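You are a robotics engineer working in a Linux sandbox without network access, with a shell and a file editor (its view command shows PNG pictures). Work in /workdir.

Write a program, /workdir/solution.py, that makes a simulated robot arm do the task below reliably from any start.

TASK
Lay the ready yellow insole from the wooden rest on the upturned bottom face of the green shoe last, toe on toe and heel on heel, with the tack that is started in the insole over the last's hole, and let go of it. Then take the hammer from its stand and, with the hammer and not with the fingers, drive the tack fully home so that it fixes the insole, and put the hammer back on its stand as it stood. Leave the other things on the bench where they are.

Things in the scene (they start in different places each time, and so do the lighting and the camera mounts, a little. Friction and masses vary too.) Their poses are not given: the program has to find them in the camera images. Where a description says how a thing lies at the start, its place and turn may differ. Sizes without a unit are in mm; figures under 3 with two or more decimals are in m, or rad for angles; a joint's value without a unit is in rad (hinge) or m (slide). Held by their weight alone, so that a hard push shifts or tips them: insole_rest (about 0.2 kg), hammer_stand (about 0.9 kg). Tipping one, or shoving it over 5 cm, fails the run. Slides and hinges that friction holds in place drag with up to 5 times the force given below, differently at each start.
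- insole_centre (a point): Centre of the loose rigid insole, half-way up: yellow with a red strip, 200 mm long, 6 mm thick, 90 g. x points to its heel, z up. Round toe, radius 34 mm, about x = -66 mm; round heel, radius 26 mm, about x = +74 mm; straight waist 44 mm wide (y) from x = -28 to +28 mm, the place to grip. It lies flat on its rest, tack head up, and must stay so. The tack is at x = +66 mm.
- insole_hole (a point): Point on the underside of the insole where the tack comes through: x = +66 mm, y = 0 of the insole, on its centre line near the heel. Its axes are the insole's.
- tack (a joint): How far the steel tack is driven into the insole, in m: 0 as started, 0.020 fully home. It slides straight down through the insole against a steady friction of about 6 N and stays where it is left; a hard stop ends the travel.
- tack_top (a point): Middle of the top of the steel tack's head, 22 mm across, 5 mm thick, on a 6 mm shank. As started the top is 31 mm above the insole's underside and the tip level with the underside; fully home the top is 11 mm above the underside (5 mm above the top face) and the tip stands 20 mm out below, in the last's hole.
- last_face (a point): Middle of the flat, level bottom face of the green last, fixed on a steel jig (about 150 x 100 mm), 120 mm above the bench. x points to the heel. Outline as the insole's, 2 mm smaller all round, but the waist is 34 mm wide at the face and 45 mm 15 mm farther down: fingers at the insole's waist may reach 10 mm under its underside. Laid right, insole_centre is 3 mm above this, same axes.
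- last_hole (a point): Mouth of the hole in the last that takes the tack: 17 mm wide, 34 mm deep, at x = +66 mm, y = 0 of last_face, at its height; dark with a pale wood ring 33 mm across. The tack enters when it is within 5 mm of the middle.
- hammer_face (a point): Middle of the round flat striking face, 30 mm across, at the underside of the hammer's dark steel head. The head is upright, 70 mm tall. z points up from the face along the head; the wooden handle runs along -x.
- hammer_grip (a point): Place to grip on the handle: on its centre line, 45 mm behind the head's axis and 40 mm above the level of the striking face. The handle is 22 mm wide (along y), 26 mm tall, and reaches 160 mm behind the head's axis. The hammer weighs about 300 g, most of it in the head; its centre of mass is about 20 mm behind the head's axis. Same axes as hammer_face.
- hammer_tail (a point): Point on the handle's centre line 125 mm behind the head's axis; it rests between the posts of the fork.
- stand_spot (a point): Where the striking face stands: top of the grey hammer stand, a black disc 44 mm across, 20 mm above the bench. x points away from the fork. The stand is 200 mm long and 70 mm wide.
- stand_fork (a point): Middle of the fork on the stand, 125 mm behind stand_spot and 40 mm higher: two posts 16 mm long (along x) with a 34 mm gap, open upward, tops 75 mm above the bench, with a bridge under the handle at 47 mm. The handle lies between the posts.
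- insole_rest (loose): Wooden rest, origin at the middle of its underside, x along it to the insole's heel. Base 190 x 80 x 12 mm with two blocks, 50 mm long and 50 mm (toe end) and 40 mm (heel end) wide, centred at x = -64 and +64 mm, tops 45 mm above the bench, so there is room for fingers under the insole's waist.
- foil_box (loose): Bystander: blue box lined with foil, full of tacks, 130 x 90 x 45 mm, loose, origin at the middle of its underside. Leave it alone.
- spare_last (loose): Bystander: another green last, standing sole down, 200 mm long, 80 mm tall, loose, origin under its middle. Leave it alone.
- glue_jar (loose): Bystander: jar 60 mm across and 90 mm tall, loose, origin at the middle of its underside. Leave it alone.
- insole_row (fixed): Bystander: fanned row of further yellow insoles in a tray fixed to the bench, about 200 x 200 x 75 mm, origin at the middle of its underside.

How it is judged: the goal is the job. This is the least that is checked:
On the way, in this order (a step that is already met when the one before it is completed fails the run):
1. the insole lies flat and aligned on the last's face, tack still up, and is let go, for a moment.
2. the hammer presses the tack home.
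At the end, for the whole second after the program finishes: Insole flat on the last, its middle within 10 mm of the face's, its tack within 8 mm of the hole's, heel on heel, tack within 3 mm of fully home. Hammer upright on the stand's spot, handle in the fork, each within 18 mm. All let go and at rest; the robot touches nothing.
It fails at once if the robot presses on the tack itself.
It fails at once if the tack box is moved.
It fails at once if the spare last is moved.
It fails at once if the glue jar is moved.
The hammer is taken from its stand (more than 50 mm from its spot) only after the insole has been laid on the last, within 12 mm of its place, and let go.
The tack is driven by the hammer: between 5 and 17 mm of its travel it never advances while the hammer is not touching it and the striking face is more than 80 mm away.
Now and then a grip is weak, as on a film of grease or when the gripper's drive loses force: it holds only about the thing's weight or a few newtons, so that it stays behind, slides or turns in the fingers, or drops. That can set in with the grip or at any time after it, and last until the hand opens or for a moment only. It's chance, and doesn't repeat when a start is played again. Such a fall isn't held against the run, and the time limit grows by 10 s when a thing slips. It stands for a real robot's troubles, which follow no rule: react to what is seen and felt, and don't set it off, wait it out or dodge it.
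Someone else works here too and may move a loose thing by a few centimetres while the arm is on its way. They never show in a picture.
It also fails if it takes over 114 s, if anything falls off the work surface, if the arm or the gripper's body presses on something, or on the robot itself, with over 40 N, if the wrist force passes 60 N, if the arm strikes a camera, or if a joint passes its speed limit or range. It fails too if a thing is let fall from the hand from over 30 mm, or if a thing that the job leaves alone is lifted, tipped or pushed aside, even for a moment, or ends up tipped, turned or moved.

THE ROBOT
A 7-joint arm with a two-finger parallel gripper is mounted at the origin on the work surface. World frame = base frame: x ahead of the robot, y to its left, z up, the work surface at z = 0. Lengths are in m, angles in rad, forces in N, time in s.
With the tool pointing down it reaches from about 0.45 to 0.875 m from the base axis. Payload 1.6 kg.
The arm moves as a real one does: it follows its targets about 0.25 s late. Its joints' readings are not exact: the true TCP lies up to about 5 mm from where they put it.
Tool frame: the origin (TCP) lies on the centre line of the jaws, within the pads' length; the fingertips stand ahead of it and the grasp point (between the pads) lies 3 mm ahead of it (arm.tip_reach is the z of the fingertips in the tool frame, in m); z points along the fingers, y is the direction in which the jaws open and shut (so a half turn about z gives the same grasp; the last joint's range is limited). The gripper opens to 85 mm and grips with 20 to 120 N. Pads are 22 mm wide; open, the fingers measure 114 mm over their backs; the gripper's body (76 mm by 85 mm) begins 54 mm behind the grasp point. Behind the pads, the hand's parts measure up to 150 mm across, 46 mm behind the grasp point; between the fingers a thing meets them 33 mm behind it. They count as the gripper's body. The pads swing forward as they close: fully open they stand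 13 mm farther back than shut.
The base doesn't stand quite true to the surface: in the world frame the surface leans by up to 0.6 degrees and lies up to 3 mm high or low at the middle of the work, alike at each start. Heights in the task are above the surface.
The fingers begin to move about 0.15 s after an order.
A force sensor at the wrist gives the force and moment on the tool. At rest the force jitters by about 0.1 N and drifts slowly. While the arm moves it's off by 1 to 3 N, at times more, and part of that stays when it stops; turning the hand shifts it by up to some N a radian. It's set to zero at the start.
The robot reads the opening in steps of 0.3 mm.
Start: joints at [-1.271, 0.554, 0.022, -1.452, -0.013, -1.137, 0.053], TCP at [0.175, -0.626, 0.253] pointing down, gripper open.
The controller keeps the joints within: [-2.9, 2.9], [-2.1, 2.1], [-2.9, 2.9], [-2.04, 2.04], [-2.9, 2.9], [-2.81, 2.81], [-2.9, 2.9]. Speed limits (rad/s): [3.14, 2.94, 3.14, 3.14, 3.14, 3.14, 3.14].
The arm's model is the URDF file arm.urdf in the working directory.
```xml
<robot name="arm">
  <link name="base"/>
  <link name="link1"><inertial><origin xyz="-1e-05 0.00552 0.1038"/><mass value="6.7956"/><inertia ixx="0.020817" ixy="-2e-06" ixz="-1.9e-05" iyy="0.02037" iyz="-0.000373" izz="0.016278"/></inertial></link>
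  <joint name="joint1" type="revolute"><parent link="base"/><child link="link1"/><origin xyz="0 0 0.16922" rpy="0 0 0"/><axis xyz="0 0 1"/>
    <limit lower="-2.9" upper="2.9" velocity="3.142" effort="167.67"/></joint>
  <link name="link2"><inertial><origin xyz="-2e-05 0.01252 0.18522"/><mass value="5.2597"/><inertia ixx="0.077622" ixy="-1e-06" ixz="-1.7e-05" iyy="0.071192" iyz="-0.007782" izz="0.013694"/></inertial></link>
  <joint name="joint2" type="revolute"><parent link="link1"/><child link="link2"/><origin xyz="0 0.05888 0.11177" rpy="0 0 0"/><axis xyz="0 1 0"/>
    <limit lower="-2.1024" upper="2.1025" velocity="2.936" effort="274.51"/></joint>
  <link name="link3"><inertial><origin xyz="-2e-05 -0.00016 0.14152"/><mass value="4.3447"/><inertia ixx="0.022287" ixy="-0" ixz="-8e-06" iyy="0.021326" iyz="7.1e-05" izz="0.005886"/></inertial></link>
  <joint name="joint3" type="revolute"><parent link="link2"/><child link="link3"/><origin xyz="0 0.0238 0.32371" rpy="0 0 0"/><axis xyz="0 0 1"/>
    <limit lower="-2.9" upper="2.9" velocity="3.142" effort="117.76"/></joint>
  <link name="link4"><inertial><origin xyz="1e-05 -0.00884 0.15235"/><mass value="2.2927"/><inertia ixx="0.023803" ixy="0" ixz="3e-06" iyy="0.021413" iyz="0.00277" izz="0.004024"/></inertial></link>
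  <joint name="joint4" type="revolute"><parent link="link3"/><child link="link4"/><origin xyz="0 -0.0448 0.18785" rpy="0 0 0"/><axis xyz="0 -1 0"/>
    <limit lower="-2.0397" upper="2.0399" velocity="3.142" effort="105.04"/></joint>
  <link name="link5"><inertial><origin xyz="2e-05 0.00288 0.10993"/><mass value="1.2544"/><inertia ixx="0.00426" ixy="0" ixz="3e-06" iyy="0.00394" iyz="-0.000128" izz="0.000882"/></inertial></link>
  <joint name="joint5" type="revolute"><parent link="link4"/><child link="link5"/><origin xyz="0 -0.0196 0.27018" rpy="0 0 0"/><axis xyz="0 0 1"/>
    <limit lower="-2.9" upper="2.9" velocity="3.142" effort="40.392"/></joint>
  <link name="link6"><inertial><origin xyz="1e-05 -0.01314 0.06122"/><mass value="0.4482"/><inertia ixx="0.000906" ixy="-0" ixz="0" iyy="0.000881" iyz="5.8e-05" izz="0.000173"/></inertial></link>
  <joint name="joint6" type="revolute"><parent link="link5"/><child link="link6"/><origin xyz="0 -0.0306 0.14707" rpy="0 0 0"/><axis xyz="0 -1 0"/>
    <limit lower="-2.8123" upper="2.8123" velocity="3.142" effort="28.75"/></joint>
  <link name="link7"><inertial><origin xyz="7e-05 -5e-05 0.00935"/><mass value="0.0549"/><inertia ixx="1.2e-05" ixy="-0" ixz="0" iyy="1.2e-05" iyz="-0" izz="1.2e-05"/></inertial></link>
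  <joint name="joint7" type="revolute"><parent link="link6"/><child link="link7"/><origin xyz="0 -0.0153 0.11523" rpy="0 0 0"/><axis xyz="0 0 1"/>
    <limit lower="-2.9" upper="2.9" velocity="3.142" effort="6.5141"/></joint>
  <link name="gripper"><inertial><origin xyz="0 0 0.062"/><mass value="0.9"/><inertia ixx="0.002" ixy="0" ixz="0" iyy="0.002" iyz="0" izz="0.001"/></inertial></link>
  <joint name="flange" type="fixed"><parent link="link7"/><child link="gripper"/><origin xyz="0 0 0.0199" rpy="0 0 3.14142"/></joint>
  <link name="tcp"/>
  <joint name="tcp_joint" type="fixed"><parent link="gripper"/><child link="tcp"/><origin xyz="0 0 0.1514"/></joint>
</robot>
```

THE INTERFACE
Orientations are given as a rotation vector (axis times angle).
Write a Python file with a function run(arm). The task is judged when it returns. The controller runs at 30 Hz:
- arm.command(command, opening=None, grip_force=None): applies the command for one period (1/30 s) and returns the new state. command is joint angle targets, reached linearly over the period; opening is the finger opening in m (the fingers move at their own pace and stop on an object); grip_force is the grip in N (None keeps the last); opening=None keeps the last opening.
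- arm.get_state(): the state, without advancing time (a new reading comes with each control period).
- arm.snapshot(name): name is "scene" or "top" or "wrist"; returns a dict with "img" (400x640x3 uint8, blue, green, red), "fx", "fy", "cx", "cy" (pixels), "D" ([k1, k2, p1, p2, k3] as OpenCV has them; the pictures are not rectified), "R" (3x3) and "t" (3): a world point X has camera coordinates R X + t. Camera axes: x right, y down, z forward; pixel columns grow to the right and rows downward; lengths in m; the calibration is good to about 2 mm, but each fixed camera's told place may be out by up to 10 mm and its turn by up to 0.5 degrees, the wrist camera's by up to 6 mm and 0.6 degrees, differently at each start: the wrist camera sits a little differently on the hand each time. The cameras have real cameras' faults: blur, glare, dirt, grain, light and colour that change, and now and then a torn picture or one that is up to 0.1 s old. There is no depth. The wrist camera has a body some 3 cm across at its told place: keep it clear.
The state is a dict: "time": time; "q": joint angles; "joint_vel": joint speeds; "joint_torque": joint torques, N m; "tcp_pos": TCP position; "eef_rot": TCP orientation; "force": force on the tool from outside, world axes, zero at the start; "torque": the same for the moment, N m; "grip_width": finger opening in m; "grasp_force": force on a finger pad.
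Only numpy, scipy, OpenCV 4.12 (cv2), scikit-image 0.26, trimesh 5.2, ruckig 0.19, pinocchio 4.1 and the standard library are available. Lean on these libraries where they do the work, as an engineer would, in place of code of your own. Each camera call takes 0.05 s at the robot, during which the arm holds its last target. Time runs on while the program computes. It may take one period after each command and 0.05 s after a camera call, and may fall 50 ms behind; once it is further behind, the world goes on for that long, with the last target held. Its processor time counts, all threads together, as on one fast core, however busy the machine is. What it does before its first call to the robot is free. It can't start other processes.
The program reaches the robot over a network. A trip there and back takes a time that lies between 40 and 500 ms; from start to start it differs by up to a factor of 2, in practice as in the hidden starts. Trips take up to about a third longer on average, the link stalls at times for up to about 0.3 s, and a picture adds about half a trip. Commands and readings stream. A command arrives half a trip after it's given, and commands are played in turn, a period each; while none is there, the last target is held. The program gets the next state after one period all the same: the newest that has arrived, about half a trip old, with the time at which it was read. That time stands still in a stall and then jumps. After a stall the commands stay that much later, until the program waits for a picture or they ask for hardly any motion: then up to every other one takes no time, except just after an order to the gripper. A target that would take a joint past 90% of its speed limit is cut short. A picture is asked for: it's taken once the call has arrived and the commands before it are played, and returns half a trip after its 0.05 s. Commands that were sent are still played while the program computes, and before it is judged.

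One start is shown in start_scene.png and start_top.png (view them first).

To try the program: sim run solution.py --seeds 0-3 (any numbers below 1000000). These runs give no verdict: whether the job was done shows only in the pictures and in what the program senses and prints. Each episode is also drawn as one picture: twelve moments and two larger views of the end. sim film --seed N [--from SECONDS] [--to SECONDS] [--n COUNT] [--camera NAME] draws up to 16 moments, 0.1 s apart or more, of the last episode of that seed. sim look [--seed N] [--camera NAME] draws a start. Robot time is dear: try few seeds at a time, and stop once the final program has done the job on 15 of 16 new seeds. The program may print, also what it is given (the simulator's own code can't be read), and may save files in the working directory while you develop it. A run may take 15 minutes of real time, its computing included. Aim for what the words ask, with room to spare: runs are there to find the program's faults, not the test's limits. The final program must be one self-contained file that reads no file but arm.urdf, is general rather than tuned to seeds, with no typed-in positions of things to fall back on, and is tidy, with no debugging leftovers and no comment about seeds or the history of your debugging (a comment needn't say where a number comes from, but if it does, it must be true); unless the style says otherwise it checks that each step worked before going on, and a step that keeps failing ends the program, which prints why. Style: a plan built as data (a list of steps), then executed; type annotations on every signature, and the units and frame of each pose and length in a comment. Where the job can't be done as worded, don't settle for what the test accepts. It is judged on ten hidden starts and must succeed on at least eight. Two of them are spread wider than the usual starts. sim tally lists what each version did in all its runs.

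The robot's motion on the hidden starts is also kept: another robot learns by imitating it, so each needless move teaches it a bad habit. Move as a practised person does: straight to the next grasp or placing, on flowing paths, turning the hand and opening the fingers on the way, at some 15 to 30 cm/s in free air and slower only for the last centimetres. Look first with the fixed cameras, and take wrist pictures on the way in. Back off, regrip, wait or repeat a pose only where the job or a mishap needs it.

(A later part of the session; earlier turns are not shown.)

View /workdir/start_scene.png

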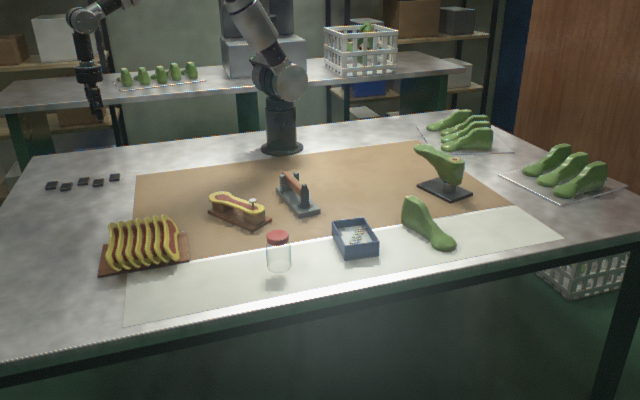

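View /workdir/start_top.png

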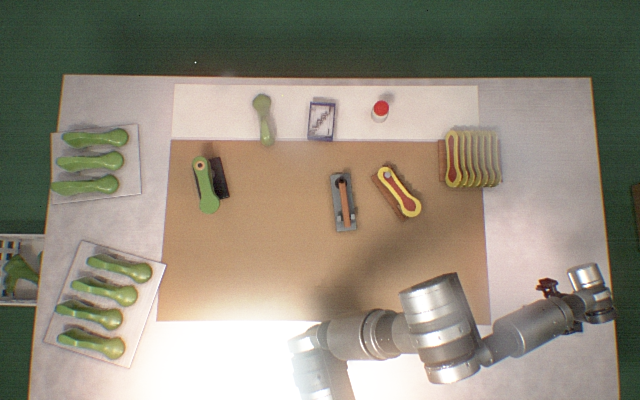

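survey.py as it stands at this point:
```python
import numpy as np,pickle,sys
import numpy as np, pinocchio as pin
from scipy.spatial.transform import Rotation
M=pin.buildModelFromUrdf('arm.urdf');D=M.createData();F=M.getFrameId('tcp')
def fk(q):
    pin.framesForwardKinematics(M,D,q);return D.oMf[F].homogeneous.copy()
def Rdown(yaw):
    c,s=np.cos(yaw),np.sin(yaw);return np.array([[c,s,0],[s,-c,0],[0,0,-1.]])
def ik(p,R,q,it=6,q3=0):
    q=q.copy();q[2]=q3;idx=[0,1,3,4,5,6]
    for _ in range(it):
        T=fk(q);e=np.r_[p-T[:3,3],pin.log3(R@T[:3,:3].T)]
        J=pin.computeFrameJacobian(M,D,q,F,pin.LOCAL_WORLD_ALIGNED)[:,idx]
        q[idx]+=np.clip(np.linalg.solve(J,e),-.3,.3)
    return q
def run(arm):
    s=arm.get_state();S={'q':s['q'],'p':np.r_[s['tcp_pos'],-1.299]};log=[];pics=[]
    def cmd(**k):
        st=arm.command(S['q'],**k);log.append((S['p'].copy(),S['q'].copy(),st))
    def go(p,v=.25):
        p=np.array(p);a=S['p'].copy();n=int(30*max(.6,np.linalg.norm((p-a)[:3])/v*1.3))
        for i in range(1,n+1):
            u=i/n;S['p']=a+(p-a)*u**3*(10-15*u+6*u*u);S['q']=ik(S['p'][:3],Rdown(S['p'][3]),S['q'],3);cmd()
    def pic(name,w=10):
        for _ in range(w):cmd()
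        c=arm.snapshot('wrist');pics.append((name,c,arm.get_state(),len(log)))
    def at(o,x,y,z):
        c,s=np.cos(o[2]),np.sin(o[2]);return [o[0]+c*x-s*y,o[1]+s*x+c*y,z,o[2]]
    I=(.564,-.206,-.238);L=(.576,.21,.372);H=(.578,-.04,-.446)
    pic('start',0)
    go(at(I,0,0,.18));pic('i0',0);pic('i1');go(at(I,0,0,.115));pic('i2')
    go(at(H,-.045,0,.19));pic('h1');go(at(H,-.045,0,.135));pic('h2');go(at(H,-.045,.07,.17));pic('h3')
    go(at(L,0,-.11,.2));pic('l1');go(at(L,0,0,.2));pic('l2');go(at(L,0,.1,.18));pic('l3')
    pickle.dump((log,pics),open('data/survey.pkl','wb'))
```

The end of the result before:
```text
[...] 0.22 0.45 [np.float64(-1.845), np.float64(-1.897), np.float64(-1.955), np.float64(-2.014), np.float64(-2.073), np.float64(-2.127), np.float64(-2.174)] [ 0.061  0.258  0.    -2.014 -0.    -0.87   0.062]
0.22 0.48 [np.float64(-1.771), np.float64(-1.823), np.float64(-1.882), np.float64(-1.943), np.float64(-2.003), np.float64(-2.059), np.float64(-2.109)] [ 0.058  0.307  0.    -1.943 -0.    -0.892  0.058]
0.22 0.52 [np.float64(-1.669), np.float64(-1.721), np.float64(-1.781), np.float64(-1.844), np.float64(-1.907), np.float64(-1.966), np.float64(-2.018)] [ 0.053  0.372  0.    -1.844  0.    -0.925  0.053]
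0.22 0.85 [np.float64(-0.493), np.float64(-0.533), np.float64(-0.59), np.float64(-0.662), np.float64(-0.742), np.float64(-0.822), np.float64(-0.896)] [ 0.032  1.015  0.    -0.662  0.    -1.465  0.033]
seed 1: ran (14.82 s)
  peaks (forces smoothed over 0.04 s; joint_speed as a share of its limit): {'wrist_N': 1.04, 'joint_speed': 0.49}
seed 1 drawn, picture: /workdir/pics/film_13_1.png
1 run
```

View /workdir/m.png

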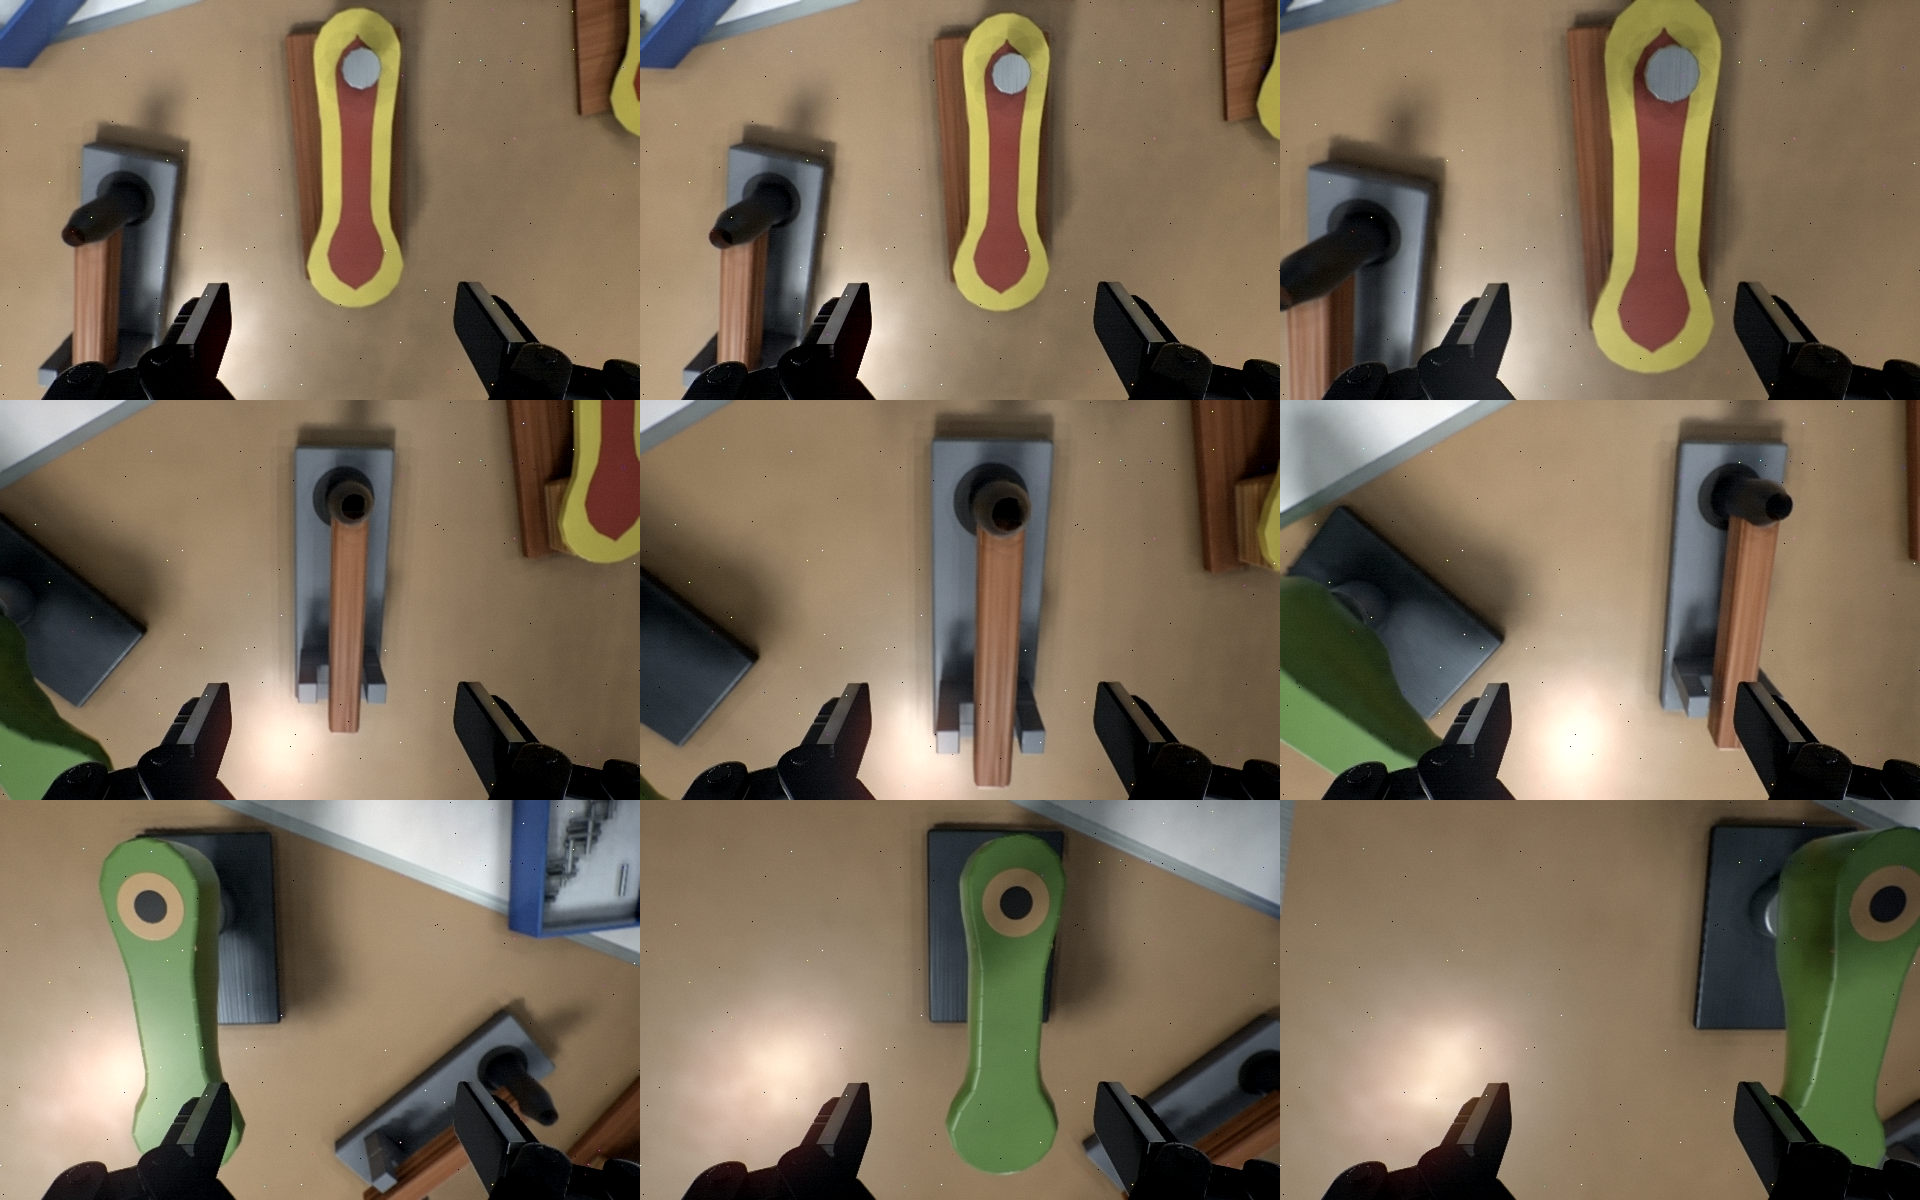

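```bash
cd /workdir; cat > v2.py <<'E'
import pickle,numpy as np,cv2
exec(open('v1.py').read().split('T=[]')[0])
np.set_printoptions(precision=4,suppress=True,linewidth=150)
log,p=pickle.load(open('data/survey.pkl','rb'));P={x[0]:x for x in p}
I=(.564,-.206,-.238);L=(.576,.21,.372);H=(.578,-.04,-.446)
def o(n,ob,z,x0):
    X,Y=np.meshgrid(np.arange(x0+.12,x0-.12,-.00025),np.arange(.05,-.05,-.00025),indexing='ij');c,s=np.cos(ob[2]),np.sin(ob[2])
    im=cv2.remap(P[n][1]['img'],proj(P[n][1],np.stack([ob[0]+c*X-s*Y,ob[1]+s*X+c*Y,X*0+z],-1)),None,cv2.INTER_CUBIC)
    im[::40,::4]=255;im[::4,::40]=255;return im
cv2.imwrite('m.png',np.hstack([o('i1',I,.051,0),o('l2',L,.12,0),o('h2',H,.073,-.07),o('h2',H,.02,-.06),o('h1',H,.02,-.06)]))
for k in range(0,125,4):print(k,log[k][0],log[k][2]['time'],log[k][2]['tcp_pos'],log[k][2]['force'])
for x in p:print(x[0],x[3],x[2]['time'],log[x[3]-1][2]['time'],-x[1]['R'].T@x[1]['t'])
E
python v2.py
```

View /workdir/m.png

```text
0 [ 0.1746 -0.6261  0.2528 -1.299 ] 0.2417 [ 0.1746 -0.6261  0.2528] [0.0102 0.0385 0.0364]
4 [ 0.1752 -0.6254  0.2527 -1.2973] 0.3833 [ 0.1746 -0.6261  0.2528] [ 0.0214  0.0459 -0.0584]
8 [ 0.1779 -0.6225  0.2522 -1.2899] 0.5167 [ 0.1745 -0.6262  0.2531] [-0.1176  0.0917  0.1334]
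12 [ 0.1839 -0.616   0.2511 -1.2736] 0.6417 [ 0.1739 -0.6262  0.2534] [-0.067  -0.0821 -0.0167]
16 [ 0.1939 -0.6052  0.2492 -1.2462] 0.775 [ 0.1752 -0.6256  0.2532] [-0.0828  0.0244 -0.1871]
20 [ 0.2083 -0.5897  0.2465 -1.207 ] 0.9083 [ 0.1782 -0.6227  0.2514] [-0.1814  0.2329 -0.2437]
24 [ 0.2271 -0.5694  0.243  -1.1558] 1.05 [ 0.1843 -0.6158  0.2501] [-0.5711 -0.3854  0.4354]
28 [ 0.25   -0.5447  0.2387 -1.0935] 1.1833 [ 0.194  -0.6054  0.2489] [-0.7898 -0.2482 -0.2036]
32 [ 0.2764 -0.5162  0.2338 -1.0214] 1.3167 [ 0.2081 -0.5905  0.2466] [-0.2082 -0.2835  0.7072]
36 [ 0.3057 -0.4846  0.2283 -0.9416] 1.45 [ 0.2262 -0.5713  0.2434] [ 0.7099  0.4517 -0.301 ]
40 [ 0.337  -0.4509  0.2224 -0.8565] 1.5833 [ 0.2476 -0.5487  0.2396] [-0.3947  0.5995 -0.6458]
44 [ 0.3693 -0.416   0.2164 -0.7685] 1.7167 [ 0.2729 -0.5219  0.235 ] [-0.5838 -0.3142 -0.2405]
48 [ 0.4016 -0.3812  0.2104 -0.6805] 1.85 [ 0.3013 -0.4918  0.2299] [0.4484 0.444  1.7082]
52 [ 0.4328 -0.3475  0.2045 -0.5954] 1.975 [ 0.3299 -0.4613  0.2247] [0.0309 0.5412 0.2733]
56 [ 0.4621 -0.3159  0.199  -0.5156] 2.1167 [ 0.3635 -0.4252  0.2185] [-0.2005  0.7136 -0.3474]
60 [ 0.4886 -0.2874  0.1941 -0.4435] 2.25 [ 0.3953 -0.391   0.2133] [ 1.3741  0.7595 -0.4649]
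64 [ 0.5114 -0.2627  0.1898 -0.3812] 2.3833 [ 0.4264 -0.3574  0.2081] [0.5363 0.8203 0.4902]
68 [ 0.5302 -0.2424  0.1863 -0.33  ] 2.5083 [ 0.4528 -0.3269  0.2022] [0.1164 1.4591 0.3584]
72 [ 0.5446 -0.2269  0.1836 -0.2908] 2.6417 [ 0.4794 -0.2975  0.197 ] [0.9289 0.8525 0.4174]
76 [ 0.5547 -0.2161  0.1817 -0.2634] 2.7833 [ 0.5042 -0.2702  0.1922] [0.4413 1.005  1.1178]
80 [ 0.5607 -0.2096  0.1806 -0.2471] 2.9167 [ 0.5238 -0.2488  0.1885] [ 0.0638  0.4565 -0.1561]
84 [ 0.5634 -0.2067  0.1801 -0.2397] 3.05 [ 0.5393 -0.2322  0.1855] [ 0.3954  0.2282 -0.4084]
88 [ 0.564 -0.206  0.18  -0.238] 3.1833 [ 0.5504 -0.2205  0.1829] [ 0.4479  0.7736 -0.111 ]
92 [ 0.564 -0.206  0.18  -0.238] 3.625 [ 0.5632 -0.207   0.1803] [ 0.5042  0.7242 -0.2548]
96 [ 0.564 -0.206  0.18  -0.238] 3.7667 [ 0.5637 -0.2065  0.1802] [ 0.3255  0.865  -0.2895]
100 [ 0.564  -0.206   0.1799 -0.238 ] 4.2167 [ 0.564 -0.206  0.18 ] [ 0.2318  0.7274 -0.1325]
104 [ 0.564  -0.206   0.1712 -0.238 ] 4.3417 [ 0.564 -0.206  0.18 ] [ 0.2757  0.7935 -0.1811]
108 [ 0.564  -0.206   0.1475 -0.238 ] 4.4833 [ 0.564 -0.206  0.18 ] [ 0.2165  0.823  -0.0898]
112 [ 0.564  -0.206   0.1238 -0.238 ] 4.6167 [ 0.5646 -0.2062  0.1787] [0.4105 0.6957 0.7056]
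116 [ 0.564  -0.206   0.1151 -0.238 ] 4.7417 [ 0.5652 -0.2063  0.1692] [0.8144 0.7758 0.7794]
120 [ 0.564 -0.206  0.115 -0.238] 4.875 [ 0.5645 -0.2061  0.1489] [0.6571 0.7326 0.3419]
124 [ 0.564 -0.206  0.115 -0.238] 5.0083 [ 0.5636 -0.2058  0.129 ] [ 0.0185  0.6727 -0.2945]
start 0 0.2083 13.1083 [ 0.2086 -0.7001  0.3739]
i0 90 3.5333 3.2167 [ 0.6414 -0.2171  0.3018]
i1 100 4.1833 3.8667 [ 0.6451 -0.2125  0.3011]
i2 128 5.4417 5.1167 [ 0.6453 -0.2123  0.238 ]
h1 169 7.1417 6.8083 [ 0.616  -0.0454  0.3101]
h2 197 8.4083 8.075 [ 0.6155 -0.0437  0.2578]
h3 225 9.65 9.3417 [0.6448 0.0183 0.2899]
l1 253 10.925 10.5917 [0.6858 0.1453 0.321 ]
l2 281 12.175 11.8583 [0.6473 0.2487 0.3209]
l3 309 13.4333 13.1083 [0.6106 0.3418 0.3016]
```

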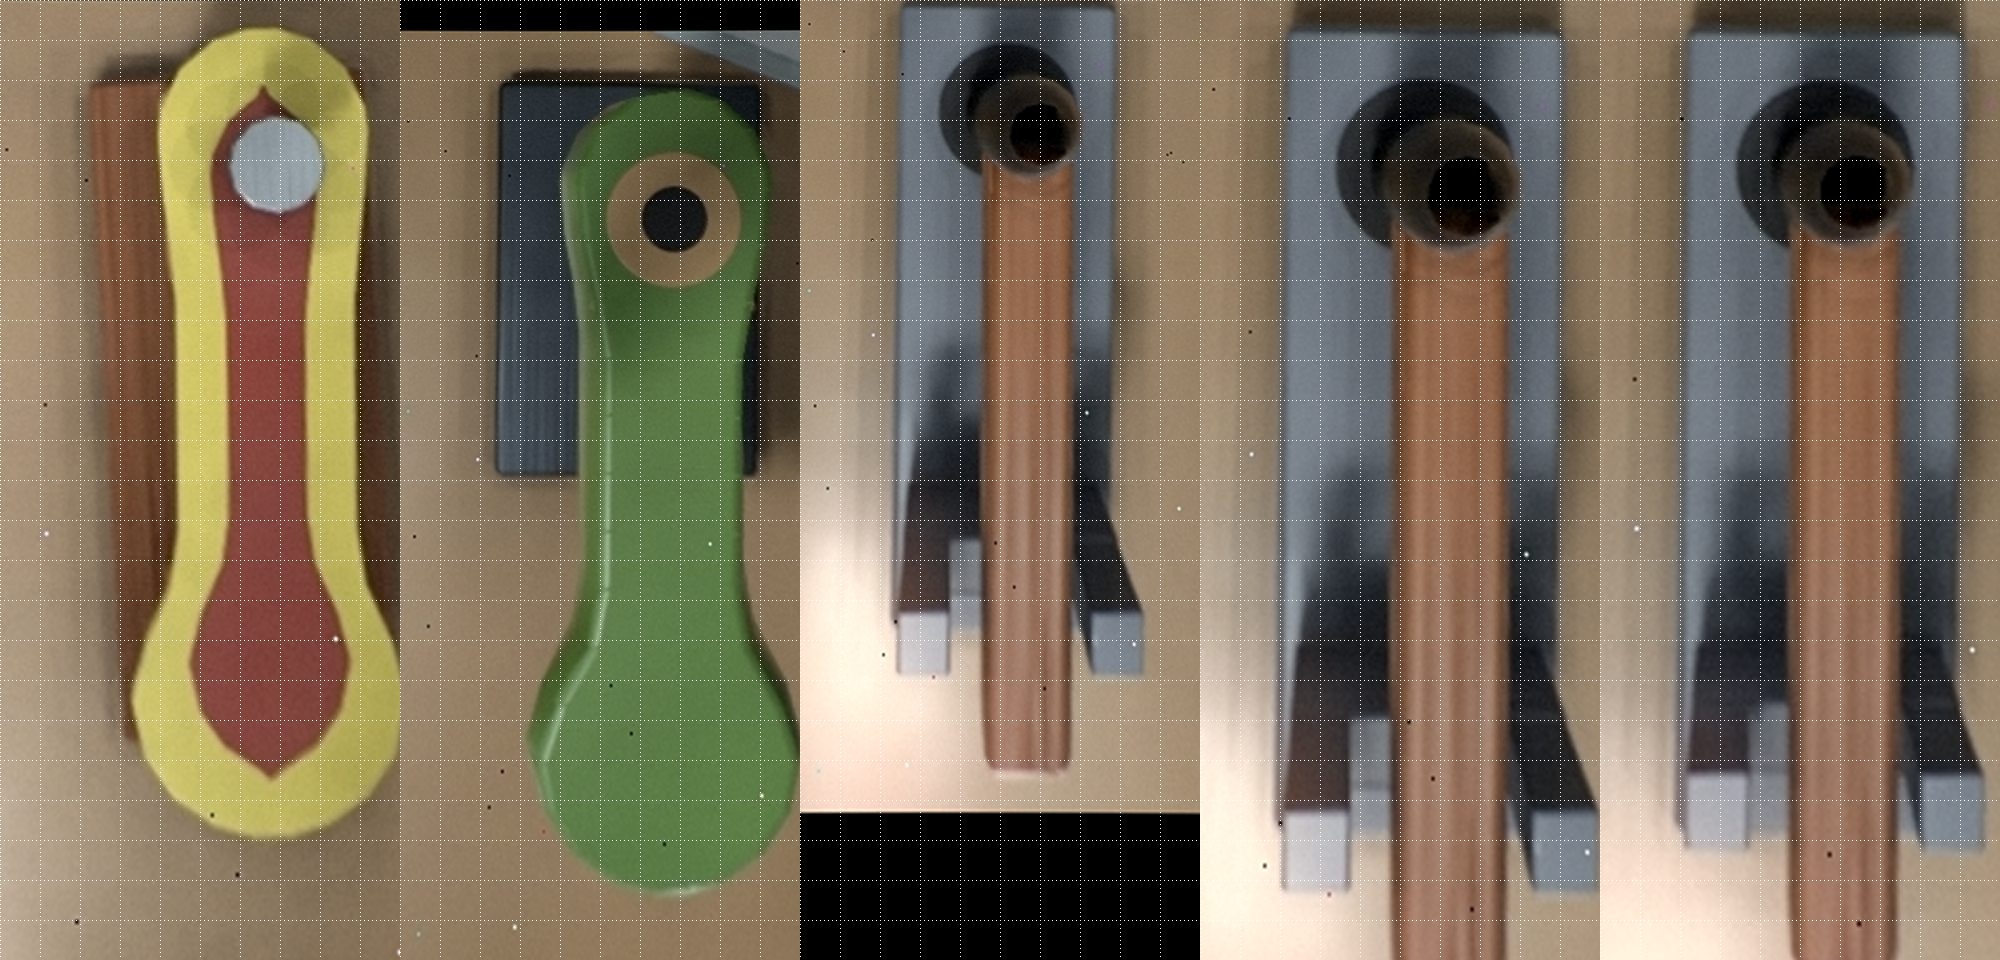

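```bash
cd /workdir; cat > v3.py <<'E'
import pickle,glob,numpy as np,cv2
from scipy.spatial.transform import Rotation as Ro
exec(open('v1.py').read().split('T=[]')[0])
O=[]
for f in sorted(glob.glob('data/p_*'))[1:7:2]:
    d=pickle.load(open(f,'rb'));c=d['wrist'];R=Ro.from_rotvec(d['s']['eef_rot']).as_matrix()
    im=cv2.resize((255*(c['img'][240:,130:600]/255.)**.6).astype('u1'),None,fx=4,fy=4,interpolation=cv2.INTER_CUBIC)
    for s in(1,-1):
        P=np.array([[-11,42.7,-28],[-11,42.7,9],[11,42.7,9],[11,42.7,-28],[11,49.2,-28],[11,49.2,9],[11,42.7,9]])*[1,s,1]*1e-3
        uv=(proj(c,P@R.T+d['s']['tcp_pos'])-[130,240]+.5)*4
        cv2.polylines(im,[uv.astype('i4')],False,(0,0,255))
    O.append(im)
cv2.imwrite('m.png',np.vstack(O))
E
python v3.py
```

View /workdir/m.png

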